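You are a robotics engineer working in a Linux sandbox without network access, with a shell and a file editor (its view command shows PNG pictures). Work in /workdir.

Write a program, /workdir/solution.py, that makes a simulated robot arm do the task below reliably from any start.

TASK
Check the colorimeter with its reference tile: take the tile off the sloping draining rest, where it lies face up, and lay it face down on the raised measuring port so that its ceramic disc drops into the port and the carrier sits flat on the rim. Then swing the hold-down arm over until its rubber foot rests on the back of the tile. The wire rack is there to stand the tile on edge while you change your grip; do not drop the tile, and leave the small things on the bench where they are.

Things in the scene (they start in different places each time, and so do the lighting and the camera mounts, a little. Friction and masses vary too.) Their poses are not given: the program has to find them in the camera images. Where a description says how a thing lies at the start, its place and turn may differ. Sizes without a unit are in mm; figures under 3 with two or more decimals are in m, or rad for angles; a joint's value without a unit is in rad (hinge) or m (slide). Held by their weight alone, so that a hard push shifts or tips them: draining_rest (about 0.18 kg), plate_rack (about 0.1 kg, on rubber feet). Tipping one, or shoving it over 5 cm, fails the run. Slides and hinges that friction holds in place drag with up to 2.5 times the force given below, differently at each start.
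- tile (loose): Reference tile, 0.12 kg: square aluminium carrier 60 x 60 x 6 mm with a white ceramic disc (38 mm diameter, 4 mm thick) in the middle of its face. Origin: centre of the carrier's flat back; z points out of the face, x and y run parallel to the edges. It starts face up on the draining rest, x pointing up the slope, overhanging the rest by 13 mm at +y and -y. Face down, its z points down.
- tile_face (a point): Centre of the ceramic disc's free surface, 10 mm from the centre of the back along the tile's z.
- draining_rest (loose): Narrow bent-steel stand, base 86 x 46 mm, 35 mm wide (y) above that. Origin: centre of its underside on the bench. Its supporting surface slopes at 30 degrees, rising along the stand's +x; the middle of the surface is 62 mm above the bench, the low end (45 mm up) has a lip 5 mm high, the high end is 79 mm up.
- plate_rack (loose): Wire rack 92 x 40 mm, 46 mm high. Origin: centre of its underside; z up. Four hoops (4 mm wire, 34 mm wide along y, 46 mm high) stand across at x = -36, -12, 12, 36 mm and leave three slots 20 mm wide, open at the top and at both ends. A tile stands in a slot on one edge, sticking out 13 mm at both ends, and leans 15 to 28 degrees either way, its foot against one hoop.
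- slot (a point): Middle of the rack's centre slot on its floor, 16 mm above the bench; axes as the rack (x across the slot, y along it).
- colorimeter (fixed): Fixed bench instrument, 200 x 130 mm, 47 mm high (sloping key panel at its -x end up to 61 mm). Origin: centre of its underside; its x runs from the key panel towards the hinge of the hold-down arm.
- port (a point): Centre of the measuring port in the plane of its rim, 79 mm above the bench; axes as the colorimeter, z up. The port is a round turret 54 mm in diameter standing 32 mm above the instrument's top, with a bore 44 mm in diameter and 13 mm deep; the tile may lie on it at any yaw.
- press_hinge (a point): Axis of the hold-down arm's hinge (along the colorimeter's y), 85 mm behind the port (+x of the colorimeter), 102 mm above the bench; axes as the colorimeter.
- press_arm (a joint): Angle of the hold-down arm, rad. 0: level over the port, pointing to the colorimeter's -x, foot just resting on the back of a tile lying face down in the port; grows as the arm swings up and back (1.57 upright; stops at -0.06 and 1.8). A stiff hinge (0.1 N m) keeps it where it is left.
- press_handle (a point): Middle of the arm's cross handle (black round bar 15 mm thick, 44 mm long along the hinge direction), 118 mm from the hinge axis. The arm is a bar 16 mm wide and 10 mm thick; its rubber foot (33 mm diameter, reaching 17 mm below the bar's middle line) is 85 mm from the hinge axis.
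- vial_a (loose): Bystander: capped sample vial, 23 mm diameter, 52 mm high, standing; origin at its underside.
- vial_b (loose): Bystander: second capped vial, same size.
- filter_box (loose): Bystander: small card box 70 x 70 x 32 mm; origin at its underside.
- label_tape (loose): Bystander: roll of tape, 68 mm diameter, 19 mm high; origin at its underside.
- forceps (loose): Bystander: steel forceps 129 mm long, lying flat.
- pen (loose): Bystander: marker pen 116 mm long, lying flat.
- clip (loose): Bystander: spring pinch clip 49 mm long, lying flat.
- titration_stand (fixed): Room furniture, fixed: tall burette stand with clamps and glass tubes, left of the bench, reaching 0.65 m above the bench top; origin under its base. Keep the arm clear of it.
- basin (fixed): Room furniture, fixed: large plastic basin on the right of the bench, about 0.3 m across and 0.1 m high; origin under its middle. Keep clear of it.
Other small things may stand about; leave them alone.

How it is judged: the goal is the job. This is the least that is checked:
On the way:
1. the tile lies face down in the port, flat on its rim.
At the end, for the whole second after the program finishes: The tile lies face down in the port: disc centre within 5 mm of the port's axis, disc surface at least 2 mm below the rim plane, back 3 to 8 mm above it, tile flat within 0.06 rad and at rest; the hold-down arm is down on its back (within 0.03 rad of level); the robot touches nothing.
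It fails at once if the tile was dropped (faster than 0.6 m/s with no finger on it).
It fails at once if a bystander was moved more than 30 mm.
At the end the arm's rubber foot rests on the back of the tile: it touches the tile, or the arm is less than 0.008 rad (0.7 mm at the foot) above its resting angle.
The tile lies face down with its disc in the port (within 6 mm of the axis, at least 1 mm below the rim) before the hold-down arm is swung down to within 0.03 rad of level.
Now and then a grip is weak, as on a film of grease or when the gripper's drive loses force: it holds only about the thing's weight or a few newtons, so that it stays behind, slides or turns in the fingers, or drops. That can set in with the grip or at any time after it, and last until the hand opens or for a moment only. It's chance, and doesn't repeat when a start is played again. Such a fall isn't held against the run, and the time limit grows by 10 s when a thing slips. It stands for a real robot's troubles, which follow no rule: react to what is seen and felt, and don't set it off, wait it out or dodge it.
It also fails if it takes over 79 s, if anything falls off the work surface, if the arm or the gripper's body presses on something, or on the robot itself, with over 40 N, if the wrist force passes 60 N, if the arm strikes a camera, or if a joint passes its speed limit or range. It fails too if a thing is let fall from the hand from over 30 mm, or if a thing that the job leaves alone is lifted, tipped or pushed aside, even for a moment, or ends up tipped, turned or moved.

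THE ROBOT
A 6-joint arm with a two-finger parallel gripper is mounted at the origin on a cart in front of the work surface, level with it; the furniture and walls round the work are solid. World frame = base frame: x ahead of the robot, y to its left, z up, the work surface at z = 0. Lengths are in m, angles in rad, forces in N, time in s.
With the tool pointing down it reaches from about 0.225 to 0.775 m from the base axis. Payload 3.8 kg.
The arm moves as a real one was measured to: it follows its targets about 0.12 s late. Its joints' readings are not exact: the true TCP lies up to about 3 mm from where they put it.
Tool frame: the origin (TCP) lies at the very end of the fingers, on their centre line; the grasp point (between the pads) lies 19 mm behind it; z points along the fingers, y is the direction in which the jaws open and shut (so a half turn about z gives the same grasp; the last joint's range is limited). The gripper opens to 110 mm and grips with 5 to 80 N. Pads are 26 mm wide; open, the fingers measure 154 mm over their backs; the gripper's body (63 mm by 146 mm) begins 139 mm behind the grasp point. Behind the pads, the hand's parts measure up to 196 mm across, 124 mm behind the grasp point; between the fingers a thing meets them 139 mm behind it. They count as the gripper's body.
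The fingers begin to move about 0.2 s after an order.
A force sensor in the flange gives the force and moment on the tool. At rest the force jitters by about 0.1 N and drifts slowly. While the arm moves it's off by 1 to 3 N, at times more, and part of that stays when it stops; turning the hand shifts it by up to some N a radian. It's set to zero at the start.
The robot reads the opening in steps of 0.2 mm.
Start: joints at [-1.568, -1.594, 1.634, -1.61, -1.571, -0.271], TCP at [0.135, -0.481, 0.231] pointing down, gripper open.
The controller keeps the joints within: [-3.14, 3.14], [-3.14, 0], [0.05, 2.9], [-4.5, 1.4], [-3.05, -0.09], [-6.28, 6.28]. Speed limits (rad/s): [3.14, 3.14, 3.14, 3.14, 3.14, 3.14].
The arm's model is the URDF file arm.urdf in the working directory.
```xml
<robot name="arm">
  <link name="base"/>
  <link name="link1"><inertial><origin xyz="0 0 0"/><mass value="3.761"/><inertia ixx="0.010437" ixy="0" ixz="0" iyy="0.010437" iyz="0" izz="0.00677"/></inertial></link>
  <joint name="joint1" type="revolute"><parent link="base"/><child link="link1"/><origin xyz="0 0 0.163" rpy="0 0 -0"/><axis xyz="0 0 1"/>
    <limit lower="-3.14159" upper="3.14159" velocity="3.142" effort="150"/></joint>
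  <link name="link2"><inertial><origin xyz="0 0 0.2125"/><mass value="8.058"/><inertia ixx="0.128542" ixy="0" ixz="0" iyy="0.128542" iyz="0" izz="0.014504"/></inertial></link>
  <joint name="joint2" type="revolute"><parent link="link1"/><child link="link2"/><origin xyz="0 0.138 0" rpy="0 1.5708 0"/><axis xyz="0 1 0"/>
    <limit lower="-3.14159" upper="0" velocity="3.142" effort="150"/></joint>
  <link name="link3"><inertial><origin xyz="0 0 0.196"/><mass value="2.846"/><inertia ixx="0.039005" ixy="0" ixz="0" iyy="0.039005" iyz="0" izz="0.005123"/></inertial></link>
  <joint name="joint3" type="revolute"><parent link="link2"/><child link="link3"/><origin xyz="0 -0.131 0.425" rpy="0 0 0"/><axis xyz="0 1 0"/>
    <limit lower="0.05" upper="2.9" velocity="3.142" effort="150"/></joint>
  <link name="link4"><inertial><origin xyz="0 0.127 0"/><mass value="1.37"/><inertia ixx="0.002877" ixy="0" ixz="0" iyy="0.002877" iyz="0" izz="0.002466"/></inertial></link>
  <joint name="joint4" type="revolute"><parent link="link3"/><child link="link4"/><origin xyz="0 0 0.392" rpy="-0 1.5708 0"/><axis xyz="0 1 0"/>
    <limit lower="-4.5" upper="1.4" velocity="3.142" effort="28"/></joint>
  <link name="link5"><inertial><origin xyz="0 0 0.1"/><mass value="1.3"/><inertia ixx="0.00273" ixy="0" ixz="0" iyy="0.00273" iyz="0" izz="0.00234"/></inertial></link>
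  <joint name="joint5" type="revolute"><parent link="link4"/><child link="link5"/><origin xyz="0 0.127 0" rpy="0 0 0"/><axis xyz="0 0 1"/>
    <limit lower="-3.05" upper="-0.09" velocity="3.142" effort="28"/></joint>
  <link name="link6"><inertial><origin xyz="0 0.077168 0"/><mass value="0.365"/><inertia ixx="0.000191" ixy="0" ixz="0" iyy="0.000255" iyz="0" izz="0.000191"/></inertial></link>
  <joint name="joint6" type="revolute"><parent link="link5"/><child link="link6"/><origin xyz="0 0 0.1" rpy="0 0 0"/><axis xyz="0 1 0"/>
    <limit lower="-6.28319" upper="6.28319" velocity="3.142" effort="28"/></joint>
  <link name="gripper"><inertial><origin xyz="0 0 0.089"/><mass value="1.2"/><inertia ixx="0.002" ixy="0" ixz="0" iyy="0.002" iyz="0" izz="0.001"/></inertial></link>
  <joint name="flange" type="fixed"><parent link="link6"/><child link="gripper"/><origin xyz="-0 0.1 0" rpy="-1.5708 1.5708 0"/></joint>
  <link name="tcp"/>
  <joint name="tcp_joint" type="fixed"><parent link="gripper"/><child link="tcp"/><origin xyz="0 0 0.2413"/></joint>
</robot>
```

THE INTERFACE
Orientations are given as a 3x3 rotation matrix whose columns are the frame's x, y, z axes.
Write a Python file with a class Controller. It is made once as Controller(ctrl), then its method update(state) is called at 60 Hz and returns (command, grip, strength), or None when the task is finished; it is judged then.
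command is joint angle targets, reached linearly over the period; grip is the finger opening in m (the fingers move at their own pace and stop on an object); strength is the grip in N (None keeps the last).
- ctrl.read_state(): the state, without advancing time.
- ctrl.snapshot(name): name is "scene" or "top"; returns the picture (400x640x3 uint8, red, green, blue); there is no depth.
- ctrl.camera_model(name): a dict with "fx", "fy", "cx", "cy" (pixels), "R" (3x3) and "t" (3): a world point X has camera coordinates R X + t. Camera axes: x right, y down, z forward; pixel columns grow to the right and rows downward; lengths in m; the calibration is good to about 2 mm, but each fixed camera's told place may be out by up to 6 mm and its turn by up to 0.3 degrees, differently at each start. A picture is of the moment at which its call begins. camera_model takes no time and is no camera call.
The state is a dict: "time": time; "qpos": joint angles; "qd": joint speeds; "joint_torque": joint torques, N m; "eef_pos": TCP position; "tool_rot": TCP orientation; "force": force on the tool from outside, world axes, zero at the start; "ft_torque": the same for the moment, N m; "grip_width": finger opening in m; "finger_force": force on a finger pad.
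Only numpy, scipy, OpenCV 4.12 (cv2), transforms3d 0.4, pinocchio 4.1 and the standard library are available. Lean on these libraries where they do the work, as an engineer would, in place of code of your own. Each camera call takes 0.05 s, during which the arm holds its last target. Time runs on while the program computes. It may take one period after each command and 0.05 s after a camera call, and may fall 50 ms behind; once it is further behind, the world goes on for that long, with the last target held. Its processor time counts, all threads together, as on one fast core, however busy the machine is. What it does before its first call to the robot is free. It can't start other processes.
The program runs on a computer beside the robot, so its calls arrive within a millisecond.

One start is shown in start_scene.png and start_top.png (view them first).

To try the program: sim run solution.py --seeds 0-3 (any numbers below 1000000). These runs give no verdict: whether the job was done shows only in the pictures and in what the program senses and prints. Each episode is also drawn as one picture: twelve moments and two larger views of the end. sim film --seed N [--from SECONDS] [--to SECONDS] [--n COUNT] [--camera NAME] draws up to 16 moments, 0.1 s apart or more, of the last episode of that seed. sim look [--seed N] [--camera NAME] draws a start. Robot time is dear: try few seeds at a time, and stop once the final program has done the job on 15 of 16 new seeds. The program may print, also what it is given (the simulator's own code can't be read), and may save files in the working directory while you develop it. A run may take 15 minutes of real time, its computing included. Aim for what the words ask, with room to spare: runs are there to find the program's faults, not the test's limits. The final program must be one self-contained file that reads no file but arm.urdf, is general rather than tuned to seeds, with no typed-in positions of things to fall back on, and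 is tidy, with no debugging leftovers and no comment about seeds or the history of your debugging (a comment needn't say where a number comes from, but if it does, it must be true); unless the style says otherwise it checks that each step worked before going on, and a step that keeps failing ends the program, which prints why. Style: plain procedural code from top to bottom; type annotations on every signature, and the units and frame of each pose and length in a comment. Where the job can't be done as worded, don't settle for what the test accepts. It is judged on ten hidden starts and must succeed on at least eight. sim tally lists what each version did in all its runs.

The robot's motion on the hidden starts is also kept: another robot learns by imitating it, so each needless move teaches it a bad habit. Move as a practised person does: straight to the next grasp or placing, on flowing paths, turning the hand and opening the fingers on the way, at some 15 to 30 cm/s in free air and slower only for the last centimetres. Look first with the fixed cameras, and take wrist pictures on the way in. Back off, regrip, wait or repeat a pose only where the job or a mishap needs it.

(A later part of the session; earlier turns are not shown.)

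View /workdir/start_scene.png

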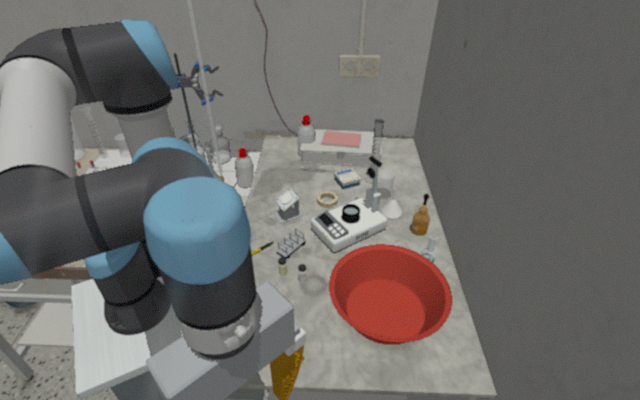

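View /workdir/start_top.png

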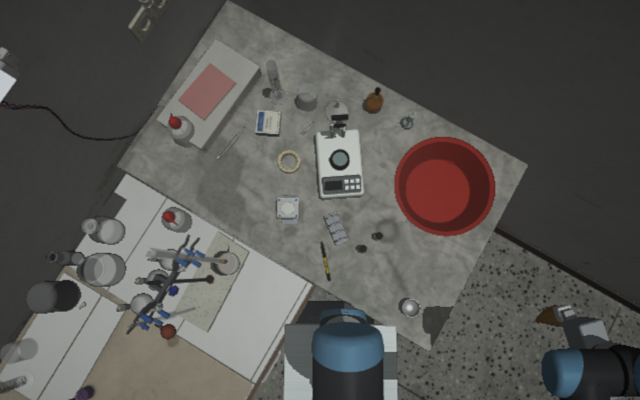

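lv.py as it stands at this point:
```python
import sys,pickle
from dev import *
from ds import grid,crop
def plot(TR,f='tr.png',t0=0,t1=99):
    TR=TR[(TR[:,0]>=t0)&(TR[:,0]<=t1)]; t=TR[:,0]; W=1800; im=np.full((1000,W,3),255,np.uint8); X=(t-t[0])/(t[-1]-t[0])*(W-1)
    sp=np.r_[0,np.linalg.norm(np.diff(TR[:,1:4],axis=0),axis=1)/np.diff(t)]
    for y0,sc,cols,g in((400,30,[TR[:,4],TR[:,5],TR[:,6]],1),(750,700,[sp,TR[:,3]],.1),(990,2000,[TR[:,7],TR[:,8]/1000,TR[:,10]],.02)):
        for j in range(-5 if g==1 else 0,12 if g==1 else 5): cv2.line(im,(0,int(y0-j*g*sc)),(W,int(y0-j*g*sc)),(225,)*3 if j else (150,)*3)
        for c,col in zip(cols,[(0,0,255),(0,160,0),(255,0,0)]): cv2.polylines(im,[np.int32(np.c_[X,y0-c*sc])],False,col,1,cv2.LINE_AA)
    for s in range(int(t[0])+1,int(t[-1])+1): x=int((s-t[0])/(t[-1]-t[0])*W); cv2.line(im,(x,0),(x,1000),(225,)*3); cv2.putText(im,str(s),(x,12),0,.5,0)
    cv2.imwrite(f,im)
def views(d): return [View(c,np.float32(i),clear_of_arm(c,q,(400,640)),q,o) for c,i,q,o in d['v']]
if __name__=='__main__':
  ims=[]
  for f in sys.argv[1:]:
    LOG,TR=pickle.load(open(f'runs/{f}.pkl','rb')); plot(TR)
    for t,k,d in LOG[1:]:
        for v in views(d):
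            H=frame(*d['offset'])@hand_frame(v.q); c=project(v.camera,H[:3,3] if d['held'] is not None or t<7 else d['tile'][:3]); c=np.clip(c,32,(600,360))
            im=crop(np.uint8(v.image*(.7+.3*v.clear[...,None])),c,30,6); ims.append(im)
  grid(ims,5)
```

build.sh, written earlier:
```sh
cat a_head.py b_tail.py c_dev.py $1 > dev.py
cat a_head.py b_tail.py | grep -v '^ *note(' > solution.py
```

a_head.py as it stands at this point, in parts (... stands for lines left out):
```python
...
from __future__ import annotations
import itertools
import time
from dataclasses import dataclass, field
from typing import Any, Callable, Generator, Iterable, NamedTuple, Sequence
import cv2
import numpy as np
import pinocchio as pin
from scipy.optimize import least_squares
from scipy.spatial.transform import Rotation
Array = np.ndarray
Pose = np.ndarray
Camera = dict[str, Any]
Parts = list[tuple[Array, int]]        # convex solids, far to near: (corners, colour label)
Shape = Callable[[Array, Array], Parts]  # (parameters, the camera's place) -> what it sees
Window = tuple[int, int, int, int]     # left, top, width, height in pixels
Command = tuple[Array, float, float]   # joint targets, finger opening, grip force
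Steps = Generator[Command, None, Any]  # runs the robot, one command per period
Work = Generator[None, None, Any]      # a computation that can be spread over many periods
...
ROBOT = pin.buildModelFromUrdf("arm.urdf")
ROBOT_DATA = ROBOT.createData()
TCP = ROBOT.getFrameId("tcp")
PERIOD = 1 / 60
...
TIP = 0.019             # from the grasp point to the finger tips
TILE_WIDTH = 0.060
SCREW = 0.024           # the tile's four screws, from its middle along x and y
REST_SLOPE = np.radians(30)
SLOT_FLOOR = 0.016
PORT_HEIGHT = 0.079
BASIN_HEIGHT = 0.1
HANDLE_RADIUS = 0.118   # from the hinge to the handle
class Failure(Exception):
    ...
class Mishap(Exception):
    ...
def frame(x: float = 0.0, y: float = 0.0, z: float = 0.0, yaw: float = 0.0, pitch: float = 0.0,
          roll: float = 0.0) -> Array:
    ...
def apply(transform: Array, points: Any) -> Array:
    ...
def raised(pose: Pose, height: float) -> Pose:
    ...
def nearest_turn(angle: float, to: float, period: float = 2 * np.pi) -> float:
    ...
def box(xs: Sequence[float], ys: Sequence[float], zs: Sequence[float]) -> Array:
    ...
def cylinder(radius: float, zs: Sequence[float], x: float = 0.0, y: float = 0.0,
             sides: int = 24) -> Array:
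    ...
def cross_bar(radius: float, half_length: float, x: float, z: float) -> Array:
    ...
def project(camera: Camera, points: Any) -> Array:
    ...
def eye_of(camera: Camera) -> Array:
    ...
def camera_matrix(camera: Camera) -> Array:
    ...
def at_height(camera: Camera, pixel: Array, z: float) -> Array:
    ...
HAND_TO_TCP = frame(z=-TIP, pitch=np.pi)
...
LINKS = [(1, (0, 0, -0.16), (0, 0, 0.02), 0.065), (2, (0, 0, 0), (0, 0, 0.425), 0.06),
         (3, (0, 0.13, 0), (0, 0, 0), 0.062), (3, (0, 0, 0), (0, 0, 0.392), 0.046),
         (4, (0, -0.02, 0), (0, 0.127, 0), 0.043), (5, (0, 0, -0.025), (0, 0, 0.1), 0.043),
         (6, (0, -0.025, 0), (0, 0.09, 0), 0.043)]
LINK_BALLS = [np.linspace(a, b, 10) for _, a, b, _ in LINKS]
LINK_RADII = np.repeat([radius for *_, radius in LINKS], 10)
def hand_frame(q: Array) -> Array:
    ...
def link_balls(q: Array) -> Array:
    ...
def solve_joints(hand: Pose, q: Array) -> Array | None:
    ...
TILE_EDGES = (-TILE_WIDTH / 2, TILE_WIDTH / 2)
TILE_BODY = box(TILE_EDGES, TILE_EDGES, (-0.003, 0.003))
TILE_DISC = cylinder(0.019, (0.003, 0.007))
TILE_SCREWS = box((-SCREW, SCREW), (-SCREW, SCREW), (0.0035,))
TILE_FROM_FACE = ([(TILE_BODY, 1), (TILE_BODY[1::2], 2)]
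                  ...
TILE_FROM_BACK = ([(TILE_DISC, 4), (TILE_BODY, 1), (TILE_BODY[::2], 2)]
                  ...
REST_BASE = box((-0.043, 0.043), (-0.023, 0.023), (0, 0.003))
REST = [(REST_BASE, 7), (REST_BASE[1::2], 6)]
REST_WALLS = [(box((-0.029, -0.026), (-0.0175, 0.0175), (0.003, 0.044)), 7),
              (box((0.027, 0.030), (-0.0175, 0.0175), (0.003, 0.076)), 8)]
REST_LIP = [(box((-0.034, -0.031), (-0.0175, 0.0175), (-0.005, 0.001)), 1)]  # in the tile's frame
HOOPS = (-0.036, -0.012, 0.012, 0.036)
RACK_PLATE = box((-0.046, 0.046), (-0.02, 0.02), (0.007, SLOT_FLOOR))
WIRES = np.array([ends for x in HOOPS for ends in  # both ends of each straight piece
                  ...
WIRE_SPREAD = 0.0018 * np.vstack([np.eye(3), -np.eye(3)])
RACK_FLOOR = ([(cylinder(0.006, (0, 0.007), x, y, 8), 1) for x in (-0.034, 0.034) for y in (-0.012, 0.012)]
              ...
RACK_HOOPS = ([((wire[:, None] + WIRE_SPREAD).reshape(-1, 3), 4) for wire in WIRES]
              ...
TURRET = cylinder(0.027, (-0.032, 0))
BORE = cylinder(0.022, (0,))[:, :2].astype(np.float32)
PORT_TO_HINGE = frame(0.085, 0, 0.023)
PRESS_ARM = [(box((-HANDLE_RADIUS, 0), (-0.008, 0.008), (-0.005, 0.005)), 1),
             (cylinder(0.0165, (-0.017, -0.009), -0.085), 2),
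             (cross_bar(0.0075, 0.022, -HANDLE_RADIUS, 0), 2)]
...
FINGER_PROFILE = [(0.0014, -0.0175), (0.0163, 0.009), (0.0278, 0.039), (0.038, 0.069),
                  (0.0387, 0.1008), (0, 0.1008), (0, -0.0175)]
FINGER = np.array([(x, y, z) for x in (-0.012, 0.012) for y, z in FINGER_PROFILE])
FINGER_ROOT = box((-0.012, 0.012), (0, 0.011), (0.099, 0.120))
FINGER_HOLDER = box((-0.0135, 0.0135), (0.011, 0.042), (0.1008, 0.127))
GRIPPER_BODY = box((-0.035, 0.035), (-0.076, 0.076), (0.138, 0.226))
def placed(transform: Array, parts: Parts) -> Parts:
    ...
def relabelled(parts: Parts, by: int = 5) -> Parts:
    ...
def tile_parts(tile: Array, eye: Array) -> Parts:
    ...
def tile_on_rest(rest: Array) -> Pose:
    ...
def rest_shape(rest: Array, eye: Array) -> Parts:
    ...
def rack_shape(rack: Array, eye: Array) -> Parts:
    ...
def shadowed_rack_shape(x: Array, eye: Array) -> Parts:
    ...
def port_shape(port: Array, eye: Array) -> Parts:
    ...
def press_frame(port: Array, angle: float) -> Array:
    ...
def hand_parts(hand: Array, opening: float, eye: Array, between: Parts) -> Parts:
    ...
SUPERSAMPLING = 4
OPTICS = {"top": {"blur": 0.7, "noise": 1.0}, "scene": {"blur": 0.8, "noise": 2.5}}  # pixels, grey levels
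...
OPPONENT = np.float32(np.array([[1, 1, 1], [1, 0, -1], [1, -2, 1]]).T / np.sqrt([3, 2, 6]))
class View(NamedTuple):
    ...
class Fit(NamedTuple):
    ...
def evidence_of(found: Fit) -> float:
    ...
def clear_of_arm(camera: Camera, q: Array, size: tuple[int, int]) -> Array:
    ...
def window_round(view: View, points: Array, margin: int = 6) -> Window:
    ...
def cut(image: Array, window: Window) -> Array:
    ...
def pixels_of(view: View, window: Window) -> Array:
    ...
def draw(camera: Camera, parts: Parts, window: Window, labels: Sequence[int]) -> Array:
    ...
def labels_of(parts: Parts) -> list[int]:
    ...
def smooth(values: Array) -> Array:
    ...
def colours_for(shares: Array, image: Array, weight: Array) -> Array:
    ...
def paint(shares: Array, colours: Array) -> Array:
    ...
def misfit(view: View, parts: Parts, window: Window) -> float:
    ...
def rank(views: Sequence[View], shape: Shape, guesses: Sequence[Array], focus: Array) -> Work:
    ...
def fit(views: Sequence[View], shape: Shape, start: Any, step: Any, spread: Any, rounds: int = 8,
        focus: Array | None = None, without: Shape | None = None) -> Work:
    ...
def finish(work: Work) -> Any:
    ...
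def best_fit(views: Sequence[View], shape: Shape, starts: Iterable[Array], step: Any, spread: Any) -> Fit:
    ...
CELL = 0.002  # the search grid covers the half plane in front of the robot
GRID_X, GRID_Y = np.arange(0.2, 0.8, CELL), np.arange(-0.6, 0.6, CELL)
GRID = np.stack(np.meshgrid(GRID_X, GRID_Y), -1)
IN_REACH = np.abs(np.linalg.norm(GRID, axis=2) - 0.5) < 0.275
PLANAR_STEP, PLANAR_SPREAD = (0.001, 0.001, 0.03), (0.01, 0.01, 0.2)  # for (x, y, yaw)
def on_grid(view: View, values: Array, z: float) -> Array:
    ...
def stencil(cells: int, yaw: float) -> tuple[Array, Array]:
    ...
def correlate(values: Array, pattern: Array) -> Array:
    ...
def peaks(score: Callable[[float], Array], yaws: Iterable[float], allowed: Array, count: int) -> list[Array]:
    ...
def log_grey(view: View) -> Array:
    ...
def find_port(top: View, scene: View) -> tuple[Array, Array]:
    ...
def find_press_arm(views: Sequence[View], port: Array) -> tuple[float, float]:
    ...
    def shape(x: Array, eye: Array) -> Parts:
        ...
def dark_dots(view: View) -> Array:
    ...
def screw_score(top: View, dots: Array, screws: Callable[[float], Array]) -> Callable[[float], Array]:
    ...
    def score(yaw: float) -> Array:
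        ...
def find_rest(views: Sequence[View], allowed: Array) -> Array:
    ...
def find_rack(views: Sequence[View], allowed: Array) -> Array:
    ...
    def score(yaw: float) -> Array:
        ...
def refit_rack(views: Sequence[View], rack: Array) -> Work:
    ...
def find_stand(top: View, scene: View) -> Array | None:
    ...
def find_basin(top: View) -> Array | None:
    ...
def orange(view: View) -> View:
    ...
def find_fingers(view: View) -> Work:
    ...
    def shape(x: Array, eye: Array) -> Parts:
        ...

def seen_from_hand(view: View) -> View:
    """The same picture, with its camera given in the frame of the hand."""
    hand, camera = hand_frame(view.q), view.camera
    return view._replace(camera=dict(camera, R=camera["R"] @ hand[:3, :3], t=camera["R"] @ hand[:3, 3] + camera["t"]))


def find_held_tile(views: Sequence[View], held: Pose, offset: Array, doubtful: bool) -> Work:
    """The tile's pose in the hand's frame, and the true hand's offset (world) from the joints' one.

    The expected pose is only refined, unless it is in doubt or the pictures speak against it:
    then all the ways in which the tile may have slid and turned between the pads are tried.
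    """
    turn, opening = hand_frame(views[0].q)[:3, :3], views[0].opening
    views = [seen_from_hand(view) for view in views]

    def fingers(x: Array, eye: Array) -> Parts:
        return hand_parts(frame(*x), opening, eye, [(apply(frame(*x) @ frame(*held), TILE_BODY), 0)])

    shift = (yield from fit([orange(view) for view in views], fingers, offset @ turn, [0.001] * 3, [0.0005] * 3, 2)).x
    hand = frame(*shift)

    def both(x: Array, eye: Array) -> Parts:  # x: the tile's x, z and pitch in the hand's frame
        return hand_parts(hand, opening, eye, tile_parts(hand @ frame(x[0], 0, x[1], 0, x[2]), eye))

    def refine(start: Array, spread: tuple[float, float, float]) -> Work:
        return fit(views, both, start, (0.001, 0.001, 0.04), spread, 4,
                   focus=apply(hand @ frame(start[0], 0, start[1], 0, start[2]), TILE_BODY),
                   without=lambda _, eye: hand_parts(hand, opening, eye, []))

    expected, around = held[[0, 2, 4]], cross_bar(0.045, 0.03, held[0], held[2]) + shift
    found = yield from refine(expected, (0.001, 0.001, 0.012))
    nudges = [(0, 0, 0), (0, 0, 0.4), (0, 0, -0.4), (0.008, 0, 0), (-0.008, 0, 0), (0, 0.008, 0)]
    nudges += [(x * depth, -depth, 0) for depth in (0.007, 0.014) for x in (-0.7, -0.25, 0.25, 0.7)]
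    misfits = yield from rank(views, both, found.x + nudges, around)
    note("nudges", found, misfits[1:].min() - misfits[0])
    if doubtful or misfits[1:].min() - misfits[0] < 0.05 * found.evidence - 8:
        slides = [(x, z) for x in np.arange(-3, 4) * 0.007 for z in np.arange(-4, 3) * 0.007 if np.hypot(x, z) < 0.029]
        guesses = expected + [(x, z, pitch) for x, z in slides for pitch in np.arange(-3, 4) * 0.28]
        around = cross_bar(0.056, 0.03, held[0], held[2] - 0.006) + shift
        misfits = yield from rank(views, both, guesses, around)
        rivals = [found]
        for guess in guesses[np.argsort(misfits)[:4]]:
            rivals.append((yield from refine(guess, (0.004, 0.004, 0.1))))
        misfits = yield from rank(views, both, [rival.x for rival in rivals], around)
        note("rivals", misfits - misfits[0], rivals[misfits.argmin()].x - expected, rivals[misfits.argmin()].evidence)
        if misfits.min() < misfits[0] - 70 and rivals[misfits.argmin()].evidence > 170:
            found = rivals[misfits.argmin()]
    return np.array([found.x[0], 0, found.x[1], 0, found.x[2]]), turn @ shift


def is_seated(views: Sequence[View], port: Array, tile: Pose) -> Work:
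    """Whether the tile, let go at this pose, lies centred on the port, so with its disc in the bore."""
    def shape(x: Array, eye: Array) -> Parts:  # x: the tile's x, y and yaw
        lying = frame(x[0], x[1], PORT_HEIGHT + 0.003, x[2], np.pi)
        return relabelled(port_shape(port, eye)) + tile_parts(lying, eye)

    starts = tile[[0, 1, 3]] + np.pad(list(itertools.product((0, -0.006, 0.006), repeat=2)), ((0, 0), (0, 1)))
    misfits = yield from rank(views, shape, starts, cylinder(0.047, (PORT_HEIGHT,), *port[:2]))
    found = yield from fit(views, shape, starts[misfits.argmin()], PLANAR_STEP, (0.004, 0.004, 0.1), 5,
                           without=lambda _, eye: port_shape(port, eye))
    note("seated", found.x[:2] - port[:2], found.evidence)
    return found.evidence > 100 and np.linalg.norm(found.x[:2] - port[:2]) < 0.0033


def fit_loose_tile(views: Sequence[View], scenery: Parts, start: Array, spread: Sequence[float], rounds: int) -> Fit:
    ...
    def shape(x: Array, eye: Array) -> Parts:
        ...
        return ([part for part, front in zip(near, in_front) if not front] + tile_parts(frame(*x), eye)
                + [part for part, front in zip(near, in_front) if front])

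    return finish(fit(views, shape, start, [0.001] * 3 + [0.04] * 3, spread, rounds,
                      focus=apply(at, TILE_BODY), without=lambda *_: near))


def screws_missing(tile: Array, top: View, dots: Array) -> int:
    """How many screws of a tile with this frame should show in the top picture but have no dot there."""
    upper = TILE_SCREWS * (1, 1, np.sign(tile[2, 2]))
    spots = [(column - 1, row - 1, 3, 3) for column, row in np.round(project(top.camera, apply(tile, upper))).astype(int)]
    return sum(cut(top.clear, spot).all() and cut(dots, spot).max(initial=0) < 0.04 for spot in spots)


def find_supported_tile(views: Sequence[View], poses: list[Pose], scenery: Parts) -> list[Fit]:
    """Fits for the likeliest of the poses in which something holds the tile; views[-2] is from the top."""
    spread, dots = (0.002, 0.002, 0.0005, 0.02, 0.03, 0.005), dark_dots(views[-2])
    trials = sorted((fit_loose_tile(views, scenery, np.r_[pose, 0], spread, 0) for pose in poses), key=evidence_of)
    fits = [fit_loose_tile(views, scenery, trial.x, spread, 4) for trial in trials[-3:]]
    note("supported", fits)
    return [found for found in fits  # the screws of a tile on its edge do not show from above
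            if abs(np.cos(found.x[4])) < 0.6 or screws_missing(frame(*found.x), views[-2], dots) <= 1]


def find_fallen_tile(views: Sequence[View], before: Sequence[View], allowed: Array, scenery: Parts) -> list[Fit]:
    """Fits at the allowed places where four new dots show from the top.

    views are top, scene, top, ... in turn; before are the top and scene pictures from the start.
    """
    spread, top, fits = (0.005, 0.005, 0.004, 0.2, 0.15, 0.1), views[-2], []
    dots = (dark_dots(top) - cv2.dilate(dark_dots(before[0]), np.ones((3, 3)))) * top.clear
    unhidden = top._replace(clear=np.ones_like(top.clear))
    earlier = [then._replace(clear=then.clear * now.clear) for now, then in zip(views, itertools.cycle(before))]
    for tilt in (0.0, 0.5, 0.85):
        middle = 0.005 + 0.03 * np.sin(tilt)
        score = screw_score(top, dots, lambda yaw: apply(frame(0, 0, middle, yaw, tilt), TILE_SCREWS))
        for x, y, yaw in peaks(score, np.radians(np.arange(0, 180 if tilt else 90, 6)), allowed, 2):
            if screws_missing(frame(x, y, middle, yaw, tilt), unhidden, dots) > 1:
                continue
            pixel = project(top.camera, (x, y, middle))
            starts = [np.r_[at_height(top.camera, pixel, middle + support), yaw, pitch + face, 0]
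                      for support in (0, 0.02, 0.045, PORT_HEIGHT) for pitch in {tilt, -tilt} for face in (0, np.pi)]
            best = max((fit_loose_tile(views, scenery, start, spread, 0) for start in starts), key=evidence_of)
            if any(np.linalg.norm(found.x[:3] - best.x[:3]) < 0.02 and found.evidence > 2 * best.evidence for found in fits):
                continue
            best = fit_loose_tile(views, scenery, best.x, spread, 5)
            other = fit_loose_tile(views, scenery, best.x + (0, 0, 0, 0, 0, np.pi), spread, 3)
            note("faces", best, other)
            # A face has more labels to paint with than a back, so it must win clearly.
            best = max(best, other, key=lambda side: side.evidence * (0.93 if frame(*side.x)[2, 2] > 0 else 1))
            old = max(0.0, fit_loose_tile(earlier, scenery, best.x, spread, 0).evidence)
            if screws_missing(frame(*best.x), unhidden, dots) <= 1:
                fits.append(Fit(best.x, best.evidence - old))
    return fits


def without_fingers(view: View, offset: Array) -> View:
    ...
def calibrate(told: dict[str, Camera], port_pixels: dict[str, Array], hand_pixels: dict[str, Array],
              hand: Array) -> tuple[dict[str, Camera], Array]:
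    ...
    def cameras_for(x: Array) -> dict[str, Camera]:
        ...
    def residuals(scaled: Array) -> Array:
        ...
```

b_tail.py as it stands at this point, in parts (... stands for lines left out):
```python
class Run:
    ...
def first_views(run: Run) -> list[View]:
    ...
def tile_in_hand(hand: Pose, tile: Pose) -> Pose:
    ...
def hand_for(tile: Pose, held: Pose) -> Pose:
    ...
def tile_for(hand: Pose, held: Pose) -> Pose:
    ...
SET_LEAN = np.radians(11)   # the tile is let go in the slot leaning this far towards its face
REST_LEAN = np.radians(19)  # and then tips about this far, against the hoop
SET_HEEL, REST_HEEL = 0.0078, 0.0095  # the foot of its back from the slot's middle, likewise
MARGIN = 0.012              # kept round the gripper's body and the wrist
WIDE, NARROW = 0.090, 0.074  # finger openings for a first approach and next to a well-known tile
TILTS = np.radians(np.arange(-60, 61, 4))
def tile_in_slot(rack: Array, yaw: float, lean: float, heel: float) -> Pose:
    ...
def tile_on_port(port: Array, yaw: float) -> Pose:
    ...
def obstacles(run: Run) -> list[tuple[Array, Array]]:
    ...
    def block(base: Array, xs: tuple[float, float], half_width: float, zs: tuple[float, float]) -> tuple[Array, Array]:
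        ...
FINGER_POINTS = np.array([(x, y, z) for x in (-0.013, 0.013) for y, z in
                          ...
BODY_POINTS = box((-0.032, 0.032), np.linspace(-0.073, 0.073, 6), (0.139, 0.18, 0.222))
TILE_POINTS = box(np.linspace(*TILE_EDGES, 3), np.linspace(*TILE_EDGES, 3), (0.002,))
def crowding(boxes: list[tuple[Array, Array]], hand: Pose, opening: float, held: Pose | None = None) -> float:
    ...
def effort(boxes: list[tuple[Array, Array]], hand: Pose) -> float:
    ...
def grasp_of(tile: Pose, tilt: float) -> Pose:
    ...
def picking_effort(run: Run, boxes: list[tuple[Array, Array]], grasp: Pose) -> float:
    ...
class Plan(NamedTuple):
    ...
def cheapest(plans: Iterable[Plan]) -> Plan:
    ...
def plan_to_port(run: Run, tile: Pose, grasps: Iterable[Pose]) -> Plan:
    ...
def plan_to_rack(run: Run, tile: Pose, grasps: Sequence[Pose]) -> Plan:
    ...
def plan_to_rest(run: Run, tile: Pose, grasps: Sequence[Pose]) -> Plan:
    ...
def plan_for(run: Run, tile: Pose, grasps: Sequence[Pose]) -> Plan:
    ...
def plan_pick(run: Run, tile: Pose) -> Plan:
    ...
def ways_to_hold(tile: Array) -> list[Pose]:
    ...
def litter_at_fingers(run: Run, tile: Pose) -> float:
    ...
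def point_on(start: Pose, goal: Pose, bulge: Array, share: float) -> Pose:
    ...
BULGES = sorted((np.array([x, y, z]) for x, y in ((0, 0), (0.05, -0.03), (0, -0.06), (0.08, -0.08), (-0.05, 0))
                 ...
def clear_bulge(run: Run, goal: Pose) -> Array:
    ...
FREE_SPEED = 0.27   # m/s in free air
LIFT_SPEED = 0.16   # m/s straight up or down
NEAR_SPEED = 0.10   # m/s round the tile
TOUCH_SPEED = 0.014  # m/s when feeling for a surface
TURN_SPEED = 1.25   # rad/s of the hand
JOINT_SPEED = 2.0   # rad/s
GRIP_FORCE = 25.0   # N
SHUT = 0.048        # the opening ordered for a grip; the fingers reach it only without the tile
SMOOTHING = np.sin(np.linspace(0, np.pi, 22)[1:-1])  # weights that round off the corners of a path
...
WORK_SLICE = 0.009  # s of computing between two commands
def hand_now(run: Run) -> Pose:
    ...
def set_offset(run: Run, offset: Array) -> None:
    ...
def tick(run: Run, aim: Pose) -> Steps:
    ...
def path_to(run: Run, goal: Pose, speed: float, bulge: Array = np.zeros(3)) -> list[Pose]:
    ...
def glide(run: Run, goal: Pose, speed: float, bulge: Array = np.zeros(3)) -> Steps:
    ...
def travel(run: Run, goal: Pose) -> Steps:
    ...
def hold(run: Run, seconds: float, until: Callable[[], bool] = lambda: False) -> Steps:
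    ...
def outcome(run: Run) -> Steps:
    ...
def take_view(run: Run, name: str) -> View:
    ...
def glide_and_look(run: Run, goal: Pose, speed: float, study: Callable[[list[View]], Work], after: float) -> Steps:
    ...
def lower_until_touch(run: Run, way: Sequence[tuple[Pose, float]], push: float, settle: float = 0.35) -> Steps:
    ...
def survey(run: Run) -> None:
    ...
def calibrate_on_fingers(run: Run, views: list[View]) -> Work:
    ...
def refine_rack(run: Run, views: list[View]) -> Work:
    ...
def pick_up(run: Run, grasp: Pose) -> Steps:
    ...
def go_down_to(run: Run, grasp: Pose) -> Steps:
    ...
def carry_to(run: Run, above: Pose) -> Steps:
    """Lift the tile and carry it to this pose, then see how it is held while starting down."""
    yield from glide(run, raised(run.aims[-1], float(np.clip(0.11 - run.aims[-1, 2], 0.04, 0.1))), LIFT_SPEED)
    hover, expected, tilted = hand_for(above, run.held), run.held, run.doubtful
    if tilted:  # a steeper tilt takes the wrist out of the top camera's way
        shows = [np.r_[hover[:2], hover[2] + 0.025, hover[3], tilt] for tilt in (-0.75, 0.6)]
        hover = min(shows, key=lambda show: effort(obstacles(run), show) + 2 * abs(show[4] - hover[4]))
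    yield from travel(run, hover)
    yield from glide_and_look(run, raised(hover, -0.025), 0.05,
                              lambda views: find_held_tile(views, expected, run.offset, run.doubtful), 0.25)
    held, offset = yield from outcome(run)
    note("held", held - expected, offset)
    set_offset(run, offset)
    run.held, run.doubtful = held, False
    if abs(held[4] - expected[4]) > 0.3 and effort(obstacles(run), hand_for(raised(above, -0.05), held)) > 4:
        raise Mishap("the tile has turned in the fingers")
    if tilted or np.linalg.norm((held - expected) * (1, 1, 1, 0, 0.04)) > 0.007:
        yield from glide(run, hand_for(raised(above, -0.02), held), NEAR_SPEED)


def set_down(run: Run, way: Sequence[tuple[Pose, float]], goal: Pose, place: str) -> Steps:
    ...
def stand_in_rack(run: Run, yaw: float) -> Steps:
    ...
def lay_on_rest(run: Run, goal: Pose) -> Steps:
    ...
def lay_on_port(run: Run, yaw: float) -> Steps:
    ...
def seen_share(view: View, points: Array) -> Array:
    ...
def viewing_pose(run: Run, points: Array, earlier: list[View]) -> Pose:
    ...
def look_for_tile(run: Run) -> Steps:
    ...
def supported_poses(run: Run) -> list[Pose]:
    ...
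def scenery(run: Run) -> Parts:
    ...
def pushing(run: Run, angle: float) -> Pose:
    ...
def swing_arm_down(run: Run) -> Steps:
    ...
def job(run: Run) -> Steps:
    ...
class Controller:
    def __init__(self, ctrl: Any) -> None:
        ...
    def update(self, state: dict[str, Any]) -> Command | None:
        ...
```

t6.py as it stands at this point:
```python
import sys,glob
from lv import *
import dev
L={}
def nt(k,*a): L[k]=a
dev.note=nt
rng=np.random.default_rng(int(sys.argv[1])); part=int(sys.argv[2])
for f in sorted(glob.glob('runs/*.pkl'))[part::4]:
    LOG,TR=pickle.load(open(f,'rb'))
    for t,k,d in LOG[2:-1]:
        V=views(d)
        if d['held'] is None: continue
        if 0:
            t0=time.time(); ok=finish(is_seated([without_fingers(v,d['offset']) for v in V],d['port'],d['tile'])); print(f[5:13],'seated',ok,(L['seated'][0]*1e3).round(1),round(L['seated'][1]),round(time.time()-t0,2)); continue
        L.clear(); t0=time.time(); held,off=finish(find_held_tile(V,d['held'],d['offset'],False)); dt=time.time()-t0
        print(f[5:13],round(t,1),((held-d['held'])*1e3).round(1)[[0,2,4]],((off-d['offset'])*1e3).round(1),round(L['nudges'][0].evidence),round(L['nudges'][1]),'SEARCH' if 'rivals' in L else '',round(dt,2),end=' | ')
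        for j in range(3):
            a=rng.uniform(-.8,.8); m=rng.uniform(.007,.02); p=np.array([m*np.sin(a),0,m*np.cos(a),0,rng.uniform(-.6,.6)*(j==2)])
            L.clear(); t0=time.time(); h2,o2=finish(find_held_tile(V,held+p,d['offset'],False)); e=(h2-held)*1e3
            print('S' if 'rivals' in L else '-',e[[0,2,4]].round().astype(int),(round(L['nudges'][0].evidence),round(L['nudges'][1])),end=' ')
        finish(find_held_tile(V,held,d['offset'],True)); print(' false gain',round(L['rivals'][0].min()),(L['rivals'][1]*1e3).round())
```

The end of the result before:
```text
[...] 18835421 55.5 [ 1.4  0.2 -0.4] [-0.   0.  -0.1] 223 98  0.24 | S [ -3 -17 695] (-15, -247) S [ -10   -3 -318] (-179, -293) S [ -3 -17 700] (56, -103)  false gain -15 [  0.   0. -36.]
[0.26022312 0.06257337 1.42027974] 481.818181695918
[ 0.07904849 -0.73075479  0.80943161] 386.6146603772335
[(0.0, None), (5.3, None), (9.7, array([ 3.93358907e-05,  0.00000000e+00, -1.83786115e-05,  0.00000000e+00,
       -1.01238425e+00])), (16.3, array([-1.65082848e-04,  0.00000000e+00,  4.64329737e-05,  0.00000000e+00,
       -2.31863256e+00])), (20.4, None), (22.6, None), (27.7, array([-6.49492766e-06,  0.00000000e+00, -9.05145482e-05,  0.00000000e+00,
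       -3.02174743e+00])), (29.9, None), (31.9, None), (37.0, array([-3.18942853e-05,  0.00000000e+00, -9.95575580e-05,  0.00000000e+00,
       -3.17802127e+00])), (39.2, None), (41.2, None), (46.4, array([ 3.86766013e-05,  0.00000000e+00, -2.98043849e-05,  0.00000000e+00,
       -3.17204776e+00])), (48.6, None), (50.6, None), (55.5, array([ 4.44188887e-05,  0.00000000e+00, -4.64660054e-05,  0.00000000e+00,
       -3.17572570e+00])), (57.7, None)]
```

```bash
cd /workdir && cat > t10.py <<'E'
from lv import *
import dev
L={}
def nt(k,*a): L[k]=a
dev.note=nt
ims=[]
for f,tt in (('17296096',7.3),('18835421',16.3),('18717647',8.4),('18650299',7.4),('18766200',7.3),('18665897',13.1)):
    LOG,TR=pickle.load(open(f'runs/{f}.pkl','rb'))
    d=min(LOG,key=lambda e:abs(e[0]-tt))[2]; V=views(d); L.clear(); held,off=finish(find_held_tile(V,d['held'],d['offset'],False)); print(f,dev._f(L.get('rivals')),TR[(TR[:,0]>tt-2.5)&(TR[:,0]<tt),8].min())
    for v in V:
        H=frame(*off)@hand_frame(v.q); c=project(v.camera,H[:3,3]); im=crop(np.uint8(v.image*(.7+.3*v.clear[...,None])),c,30,6); o=np.array([int(c[0])-29,int(c[1])-29])
        for h,col in((d['held'],(0,255,0)),(held,(255,0,0))):
            for p in project(v.camera,apply(H@frame(*h),TILE_BODY[::2])): cv2.circle(im,tuple(np.int32((p-o+.5)*6).tolist()),2,col,-1)
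        ims.append(im)
grid(ims,4)
E
OMP_NUM_THREADS=1 python t10.py
```

View /workdir/v.png

```text
17296096 ([0.0, -152.6714, -140.0791, -89.9971, -52.4707] [-0.0212, -0.0049, 1.033] 191.0007) 0.0
18835421 ([0.0, 9.8965, -16.2373, 25.584, 36.2988] [-0.0078, -0.0034, -0.0603] 494.3936) 24.98089267668547
18717647 ([0.0, -46.3877, -37.8232, -59.8027, -55.4004] [-0.0074, -0.0128, 0.2545] 189.5039) 0.0
18650299 None 0.0
18766200 None 0.0
18665897 ([0.0, -3.7617, 4.9473, 6.9951, 33.4102] [-0.0003, 0.0012, -0.0152] 261.7051) 0.0
```

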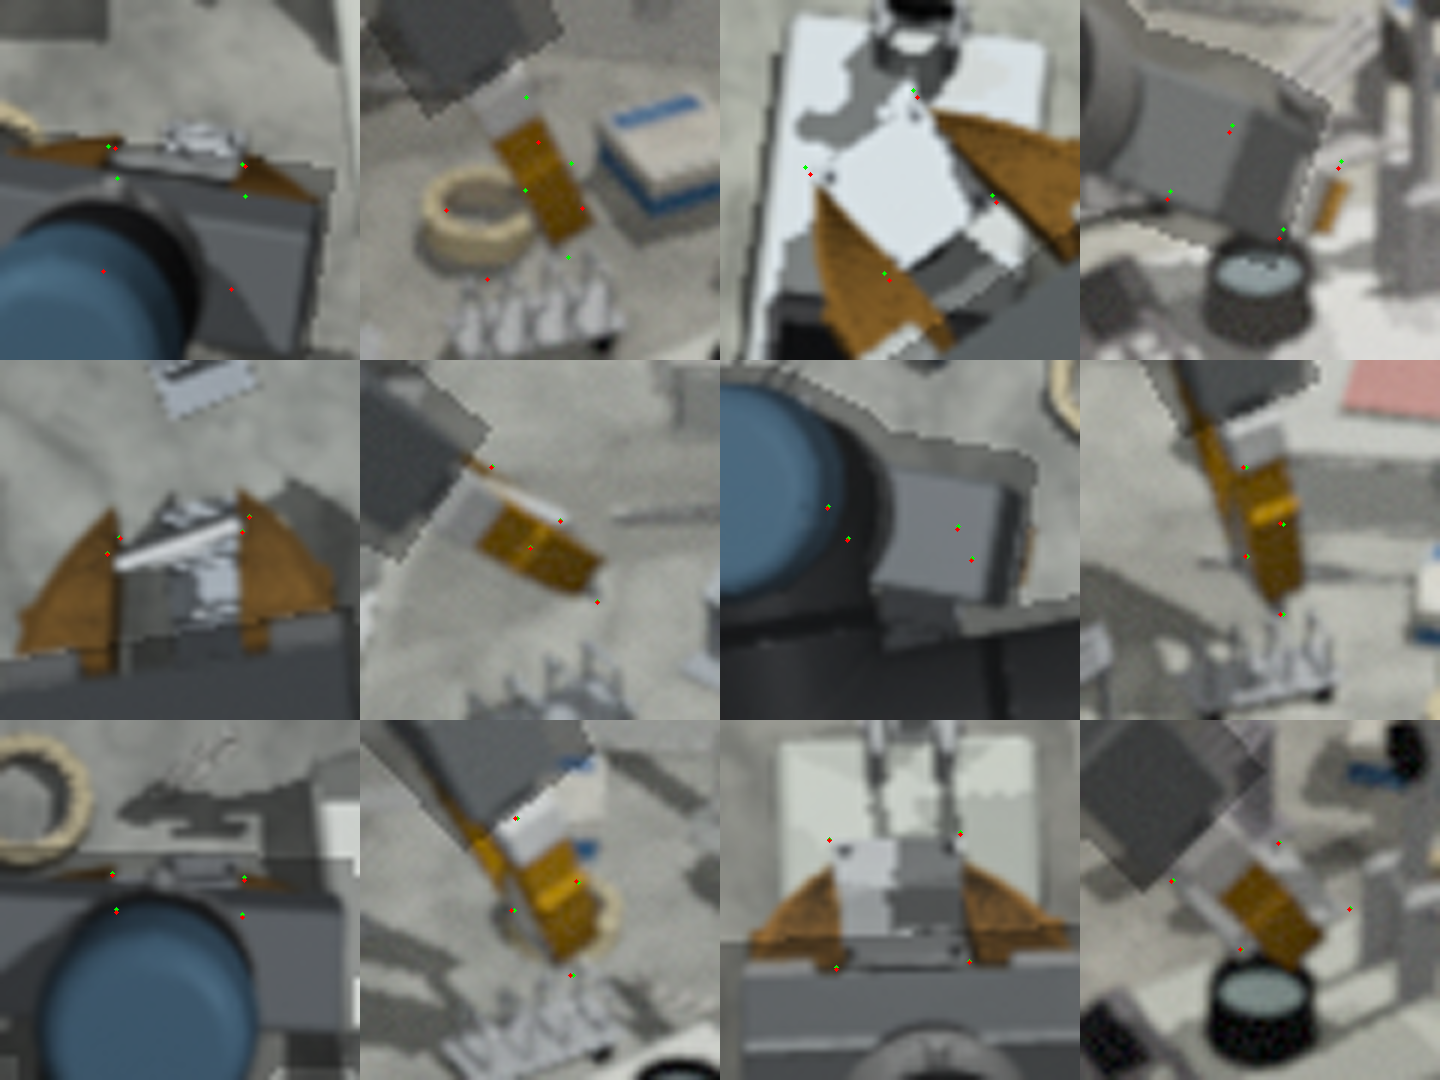

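```bash
cd /workdir && cat > ed1.py <<'E'
import re
a=open('a_head.py').read(); b=open('b_tail.py').read()
def rep(s,o,n):
    assert s.count(o)==1,(s.count(o),o); return s.replace(o,n)
i=a.index('def find_held_tile'); j=a.index('def is_seated')
a=a[:i]+'''def as_at_start(views: Sequence[View], before: Sequence[View]) -> list[View]:
    """The views (top, scene, top, ...) with the pictures from before the first move put into them."""
    return [now._replace(image=then.image, clear=then.clear * now.clear)
            for now, then in zip(views, itertools.cycle(before))]


def screws_missing(tile: Array, top: View, dots: Array) -> int:
    """How many screws of a tile with this frame should show in the top picture but have no dot there."""
    if abs(tile[2, 2]) < 0.6:  # on its edge
        return 0
    pixels = project(top.camera, apply(tile, TILE_SCREWS * (1, 1, np.sign(tile[2, 2]))))
    spots = [(column - 1, row - 1, 3, 3) for column, row in np.round(pixels).astype(int)]
    return sum(cut(top.clear, spot).all() and cut(dots, spot).max(initial=0) < 0.04 for spot in spots)


def find_held_tile(views: Sequence[View], before: Sequence[View], held: Pose, offset: Array, doubtful: bool) -> Work:
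    """The tile's pose in the hand's frame, and the true hand's offset (world) from the joints' one.

    The expected pose is only refined, unless it is in doubt or the pictures speak against it:
    then all the ways in which the tile may have slid and turned between the pads are tried.
    """
    read, opening = hand_frame(views[0].q), views[0].opening
    top = without_fingers(views[0], offset)
    dots = dark_dots(top)
    yield
    earlier = [seen_from_hand(view) for view in as_at_start([top, without_fingers(views[1], offset)], before)]
    views = [seen_from_hand(view) for view in views]

    def fingers(x: Array, eye: Array) -> Parts:
        return hand_parts(frame(*x), opening, eye, [(apply(frame(*x) @ frame(*held), TILE_BODY), 0)])

    shift = (yield from fit([orange(view) for view in views], fingers, offset @ read[:3, :3],
                            [0.001] * 3, [0.0005] * 3, 2)).x
    hand = frame(*shift)

    def tile_at(x: Array) -> Array:  # x: the tile's x, z and pitch in the hand's frame
        return hand @ frame(x[0], 0, x[1], 0, x[2])

    def both(x: Array, eye: Array) -> Parts:
        return hand_parts(hand, opening, eye, tile_parts(tile_at(x), eye))

    def refine(start: Array, spread: Sequence[float], rounds: int = 4, among: Sequence[View] = views) -> Work:
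        return fit(among, both, start, (0.001, 0.001, 0.04), spread, rounds, focus=apply(tile_at(start), TILE_BODY),
                   without=lambda _, eye: hand_parts(hand, opening, eye, []))

    def missing(x: Array) -> int:
        return screws_missing(read @ tile_at(x), top, dots)

    expected, around = held[[0, 2, 4]], cross_bar(0.045, 0.03, held[0], held[2]) + shift
    found = yield from refine(expected, (0.001, 0.001, 0.012))
    nudges = [(0, 0, 0), (0, 0, 0.4), (0, 0, -0.4), (0.008, 0, 0), (-0.008, 0, 0), (0, 0.008, 0)]
    nudges += [(x * depth, -depth, 0) for depth in (0.007, 0.014) for x in (-0.7, -0.25, 0.25, 0.7)]
    misfits = yield from rank(views, both, found.x + nudges, around)
    note("nudges", found, misfits[1:].min() - misfits[0], missing(found.x))
    if doubtful or missing(found.x) >= 2 or misfits[1:].min() < misfits[0] - 10:
        slides = [(x, z) for x in np.arange(-3, 4) * 0.007 for z in np.arange(-4, 3) * 0.007 if np.hypot(x, z) < 0.029]
        guesses = expected + [(x, z, pitch) for x, z in slides for pitch in np.arange(-3, 4) * 0.28]
        around = cross_bar(0.056, 0.03, held[0], held[2] - 0.006) + shift
        misfits = yield from rank(views, both, guesses, around)
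        rivals, demerits = [found], []
        for guess in guesses[np.argsort(misfits)[:4]]:
            rivals.append((yield from refine(guess, (0.004, 0.004, 0.1))))
        for rival in rivals:  # what looked like the tile before the hand came is something else
            mimicry = (yield from refine(rival.x, (1, 1, 1), 0, earlier)).evidence
            demerits.append(max(0.0, mimicry) + 60 * missing(rival.x) + 70 * (rival is not found))
        misfits = (yield from rank(views, both, [rival.x for rival in rivals], around)) + demerits
        note("rivals", misfits - misfits[0], rivals[misfits.argmin()].x - expected, rivals[misfits.argmin()].evidence, demerits)
        if rivals[misfits.argmin()].evidence > 170:
            found = rivals[misfits.argmin()]
    return np.array([found.x[0], 0, found.x[1], 0, found.x[2]]), read[:3, :3] @ shift


'''+a[j:]
i=a.rindex('def screws_missing'); j=a.index('def find_supported_tile'); a=a[:i]+a[j:]
a=rep(a,'''    return [found for found in fits  # the screws of a tile on its edge do not show from above
            if abs(np.cos(found.x[4])) < 0.6 or screws_missing(frame(*found.x), views[-2], dots) <= 1]''','''    return [found for found in fits if screws_missing(frame(*found.x), views[-2], dots) <= 1]''')
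a=rep(a,'''    earlier = [then._replace(clear=then.clear * now.clear) for now, then in zip(views, itertools.cycle(before))]
''','''    earlier = as_at_start(views, before)
''')
a=rep(a,"return found.evidence > 100 and np","return found.evidence > 40 and np")
b=rep(b,"find_held_tile(views, expected,","find_held_tile(views, first_views(run), expected,")
open('a_head.py','w').write(a); open('b_tail.py','w').write(b)
t=open('t6.py').read()
t=t.replace("find_held_tile(V,","find_held_tile(V,views(LOG[0][2]),").replace("round(L['nudges'][1]),'SEARCH'","round(L['nudges'][1]),L['nudges'][2],'SEARCH'").replace("(L['rivals'][1]*1e3).round())","(L['rivals'][1]*1e3).round(),np.round(L['rivals'][3]))")
open('t6.py','w').write(t)
E
python ed1.py && sh build.sh && export OMP_NUM_THREADS=1 && for p in 0 1 2 3; do python t6.py 1 $p > o$p.txt 2>&1 & done; wait; cat o?.txt | cut -c1-250
```

```text
17102282 7.6 [ 0.2 -0.5 -2.1] [-0.4 -0.5  0.5] 348 23 0  0.41 | S [  1  -1 -47] (34, -181) S [ 0  0 -9] (186, -158) S [ -6   4 255] (145, -155)  false gain 0 [ 0. -0. -4.] [ 0. 70. 70. 70. 70.]
17102282 13.4 [-0.4 -0.2 -7.9] [-0.4  0.2 -0.1] 687 167 0  0.28 | S [  0  -1 -85] (214, -347) S [  1   1 -23] (222, -431) S [ -1  -1 -94] (600, -26)  false gain 0 [-0. -0. -9.] [ 0. 70. 70. 70. 70.]
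17254262 9.9 [-0.2  1.5 17.8] [-1.4 -0.7  0.1] 532 196 0  0.2 | S [ 0  2 18] (57, -388) S [ 0  2 16] (53, -384) S [ 0  1 20] (171, -213)  false gain 0 [0. 1. 8.] [ 0. 70. 70. 70. 70.]
17254262 16.4 [ -2.6   0.8 -22.4] [0.4 1.3 0.4] 534 93 0  0.27 | S [ -2  -3 -34] (81, -477) S [ -2  -2 -49] (256, -305) S [  0   0 -26] (89, -85)  false gain 0 [ 1.  2. -9.] [ 0. 70. 70. 70. 70.]
17304132 8.0 [-2.2  1.6  7.6] [-0.   0.5 -0.6] 825 224 0  0.26 | S [-1  1 55] (-22, -722) S [-1  2 56] (-100, -504) S [-2  0 67] (171, -82)  false gain 0 [-0.  0. 11.] [ 0. 70. 70. 70. 70.]
17304132 14.4 [ 0.2  1.2 -7.8] [-0.5  0.7 -0.4] 536 154 0  0.26 | S [  1   2 -24] (417, -125) S [  4   6 229] (41, -341) - [  5   6 344] (493, 55)  false gain 0 [ 0.  0. -3.] [ 0. 70. 70. 70. 70.]
18650299 7.4 [-1.3  1.  -2.6] [-0.5  0.2 -0. ] 109 17 0  0.22 | S [-2  7 -3] (75, -38) S [10 15  0] (0, -104) S [ -2   7 174] (54, -34)  false gain 0 [-1.  0. -4.] [ 9. 81. 79. 84. 79.]
18650299 13.5 [ -2.3   1.4 -26.8] [ 0.3 -0.5 -1.2] 525 251 0  0.27 | S [ 0  1 -4] (4, -321) S [  0  -1 -15] (30, -348) S [  0   0 -42] (311, -166)  false gain 0 [ -0.   0. -19.] [ 0. 70. 70. 70. 70.]
18717647 8.4 [-0.5 -0.1  2.3] [ 0.8 -0.2  0. ] 161 -45 0 SEARCH 2.44 | - [ 8 11  1] (180, 5) S [  4   8 264] (-144, -288) S [  8  16 194] (163, -62)  false gain 0 [-0. -0.  2.] [ 0. 70. 74. 70. 70.]
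18717647 15.9 [0.6 0.7 1.8] [-1.5  1.2 -0.2] 298 117 0  0.26 | S [  -1   -6 -549] (-65, -278) S [  -2   -8 -550] (215, -10) S [  -1   -6 -509] (-117, -301)  false gain 0 [0. 0. 4.] [ 0. 70. 70. 70. 70.]
17103324 8.1 [ -0.5   0.6 -17. ] [-0.7  0.1  0.2] 308 95 0  0.46 | S [ -1   1 -41] (95, -109) S [  0  -1 -44] (98, -181) S [  0   0 -35] (144, -142)  false gain 0 [ -0.   0. -17.] [ 0. 70. 70. 70. 70.]
17103324 13.8 [-0.9  0.5 10.6] [-0.5  1.3 -0.5] 273 104 0  0.3 | S [ 1  2 90] (-110, -357) S [ 0  2 90] (-8, -300) - [   2    7 -107] (195, 0)  false gain -9 [-0.  1. 77.] [  0.  70.  70.  70. 288.]
17267975 7.4 [  0.5  -0.9 -16.8] [-0.5 -0.5  0.3] 390 107 0  0.22 | S [  1   0 -21] (302, -92) S [  0  -1 -18] (232, -152) S [ 2 -2 10] (130, -183)  false gain 0 [  0.  -1. -13.] [  0.  70.  70.  75. 115.]
17267975 12.9 [ -1.8   2.1 -14.7] [ 0.5  0.1 -1.6] 604 152 0  0.26 | S [  0   2 125] (391, -203) S [  0   1 123] (462, -105) S [ 0  1 86] (263, -46)  false gain -12 [-0.  0. 89.] [ 17.  90. 128. 117. 155.]
18665330 7.5 [ 0.4 -0.  -0.5] [-0.9  0.4 -0.4] 190 57 0  0.25 | S [ 0 -1  1] (3, -159) S [ 0 -1 -3] (-9, -152) S [ 1  1 53] (-59, -164)  false gain 0 [ 0. -0.  0.] [ 0. 70. 70. 70. 70.]
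18665330 12.8 [-0.8  0.3  9.5] [-0.1  1.2 -0. ] 384 58 0  0.24 | S [  1   1 127] (245, -148) S [  2   1 246] (58, -311) - [  4   7 355] (366, 40)  false gain -30 [  1.   1. 110.] [ 0. 70. 70. 70. 70.]
18726001 8.3 [ -0.1   0.1 -20.9] [-0.6  0.2 -0.9] 654 210 0  0.25 | S [  0  -1 -14] (188, -326) - [  7  16 -15] (465, 115) - [ -1   7 146] (275, 4)  false gain 0 [ -0.  -1. -10.] [ 63. 137. 130. 119. 130.]
18726001 15.3 [ 1.  -0.7  4.1] [-0.5  0.9 -0.3] 488 119 0  0.24 | S [ 0  0 30] (144, -212) S [ 1  1 85] (87, -207) S [ 1  1 69] (355, -90)  false gain 0 [0. 0. 5.] [ 0. 70. 70. 70. 70.]
17238218 8.0 [  0.5   3.2 -14.8] [-1.8 -0.1 -0.2] 704 231 0  0.47 | S [ 0  3 25] (254, -266) - [4 8 0] (581, 63) - [ 2  8 56] (640, 110)  false gain 0 [0. 1. 1.] [ 13.  86. 100.  70.  81.]
17238218 14.1 [ -0.1  -0.1 -13.8] [-1.4 -0.5 -0.5] 490 146 0  0.25 | S [  1   1 -98] (178, -239) S [   1    1 -108] (228, -242) - [   1    3 -117] (502, 116)  false gain 0 [ -0.  -0. -13.] [ 0. 70. 70. 70. 70.]
17296096 7.3 [ 0.8  0.3 -2.9] [-0.4  0.2  0. ] 50 -13 0 SEARCH 2.68 | - [-4  9 -3] (51, -6) S [-5 12 -3] (46, -17) S [13 11 54] (16, -57)  false gain 0 [1. 1. 3.] [  0. 252. 187. 259. 147.]
17296096 12.8 [-3.8  0.1 24.4] [ 1.3  0.8 -0.2] 486 171 0  0.28 | S [ 0  1 66] (439, -22) S [-1 -1 63] (415, -68) S [-1 -1 46] (-70, -351)  false gain 0 [-1. -1. 19.] [  0.  70.  70. 130.  70.]
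18665897 7.5 [ -1.4   0.8 -10.9] [ 0.1  0.  -0.1] 571 107 0  0.25 | S [-1 -3 -6] (215, -289) S [ -2  -7 -13] (154, -157) S [-3 -6 22] (147, -271)  false gain 0 [-0. -0. -4.] [ 0. 70. 70. 70. 70.]
18665897 13.1 [-0.5  0.3  0.9] [ 0.1  0.1 -0.4] 256 -1 0  0.25 | S [ 3 12  0] (183, -68) S [  3  -9 542] (24, -234) - [  6   8 359] (222, 23)  false gain 0 [ 0.  0. -2.] [ 0. 70. 70. 70. 70.]
18766200 7.3 [-1.1  1.2  3.6] [-0.6  0.3 -0.1] 98 29 0  0.22 | S [-3  6  1] (46, -47) S [10 15 13] (46, -56) S [  2 -19 561] (63, -58)  false gain 0 [-0.  1.  5.] [ 61. 170. 167. 206. 202.]
18766200 12.8 [-1.2 -1.2  3.5] [ 0.1  1.6 -0.5] 289 44 0  0.26 | S [  5   3 315] (59, -129) S [-1 -3  8] (-70, -209) S [ -2  -4 -11] (211, -43)  false gain 0 [-0. -1. -1.] [ 0. 70. 70. 70. 70.]
17245036 9.9 [-0.8  1.7  8.1] [-0.4  0.9  0.5] 860 397 0  0.44 | S [ 0  1 13] (-257, -833) - [ 6  7 19] (765, 199) - [ 6  8 50] (756, 179)  false gain 0 [ 0.  1. 13.] [ 0. 70. 70. 70. 70.]
17245036 16.9 [-3.8 -1.4  1.4] [-1.1  1.5 -0.6] 565 170 0  0.26 | S [  0   0 -18] (43, -526) S [-1  0 28] (79, -522) S [   0   -1 -111] (310, -237)  false gain 0 [-1. -0. -1.] [ 0. 70. 70. 70. 70.]
17300201 7.8 [  0.2   1.1 -13.7] [-0.8  0.6  0.2] 388 50 0  0.22 | S [ -1   1 -58] (351, -44) S [ -1   2 -49] (319, -95) S [  0   1 -55] (133, -127)  false gain 0 [ -0.   1. -12.] [ 0. 70. 70. 77. 70.]
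17300201 14.0 [ -2.7   0.7 -36.7] [-0.3 -0.6 -0.8] 572 37 0  0.29 | S [-1 -2 49] (119, -467) S [  -2   -6 -448] (222, -378) S [ 0  0 74] (282, -202)  false gain -41 [-1. -1. 31.] [14. 70. 90. 70. 70.]
18645946 7.0 [ -0.6   0.1 -16.8] [-0.4  0.3  0.1] 344 84 0  0.24 | S [  0  -2 -34] (39, -246) S [ -1  -5 -47] (23, -220) S [  0  -8 -91] (-96, -318)  false gain 0 [  0.  -0. -11.] [ 0. 70. 70. 70. 70.]
18645946 12.4 [-0.2  0.8 -9.4] [-1.3  0.1 -0.5] 384 60 0  0.26 | S [  0   1 -75] (290, -78) S [   2    5 -275] (66, -272) S [  0   1 -67] (234, -53)  false gain 0 [-0.  0. -8.] [ 0. 70. 70. 70. 70.]
18706206 7.7 [ 1.2  0.6 -6.8] [-0.5  0.1 -0.3] 219 55 0  0.23 | S [ 2  2 65] (196, -57) S [  1   0 -25] (80, -72) S [  1   4 -15] (146, -63)  false gain 0 [ 1.  1. -4.] [ 0. 70. 71. 72. 70.]
18706206 13.2 [1.3 0.5 1.4] [-0.1  0.  -0.3] 429 153 0  0.25 | S [ 0 -1 57] (218, -47) S [ 0  0 42] (-4, -201) S [ 0 -1 36] (314, -35)  false gain 0 [0. 0. 5.] [ 0. 70. 70. 70. 70.]
18835421 9.7 [-1.1  1.   6.8] [-0.6  0.2  1. ] 703 156 0  0.24 | S [-1  0 12] (605, -82) S [-1  0 17] (-163, -686) S [0 0 7] (439, -79)  false gain 0 [-0.  0.  5.] [ 0. 70. 70. 70. 70.]
18835421 16.3 [-4.1  0.7 -8.2] [ 0.1  1.2 -1.1] 470 6 0  0.31 | S [ -4  -4 -27] (-252, -579) S [  2   4 -12] (449, -20) S [ -6  -7 -16] (-231, -667)  false gain 0 [-1. -1. -7.] [11. 87. 74. 70. 70.]
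18835421 27.7 [1.7 0.7 6. ] [-0.9  0.3 -0.2] 307 137 0  0.28 | S [ -1   1 127] (189, -63) S [  0   1 125] (146, -50) S [  0   1 104] (29, -132)  false gain 0 [1. 0. 6.] [ 18.  83.  70. 231.  70.]
18835421 37.0 [ 1.3  0.3 -2.9] [ 0.  -0.2 -0.2] 221 97 0  0.24 | S [ -3 -17 702] (-200, -437) S [  1   0 -56] (-224, -300) S [  1   0 -82] (117, -48)  false gain 0 [ 1.  0. -4.] [  0.  70.  70.  84. 126.]
18835421 46.4 [ 1.   0.2 -1.4] [ 0.   0.1 -0.1] 233 90 0  0.21 | S [  1   1 -57] (132, -27) S [  1   1 -51] (96, -61) - [   1    3 -153] (200, 15)  false gain 0 [ 0.  0. -3.] [  0.  70.  90.  88. 122.]
18835421 55.5 [ 1.4  0.2 -0.4] [-0.   0.  -0.1] 223 98 0  0.25 | S [ -3 -17 695] (-15, -247) S [   0    5 -578] (-179, -293) S [ -3 -17 700] (56, -103)  false gain 0 [ 0. -0. -1.] [  0.  70. 119.  72.  70.]
```

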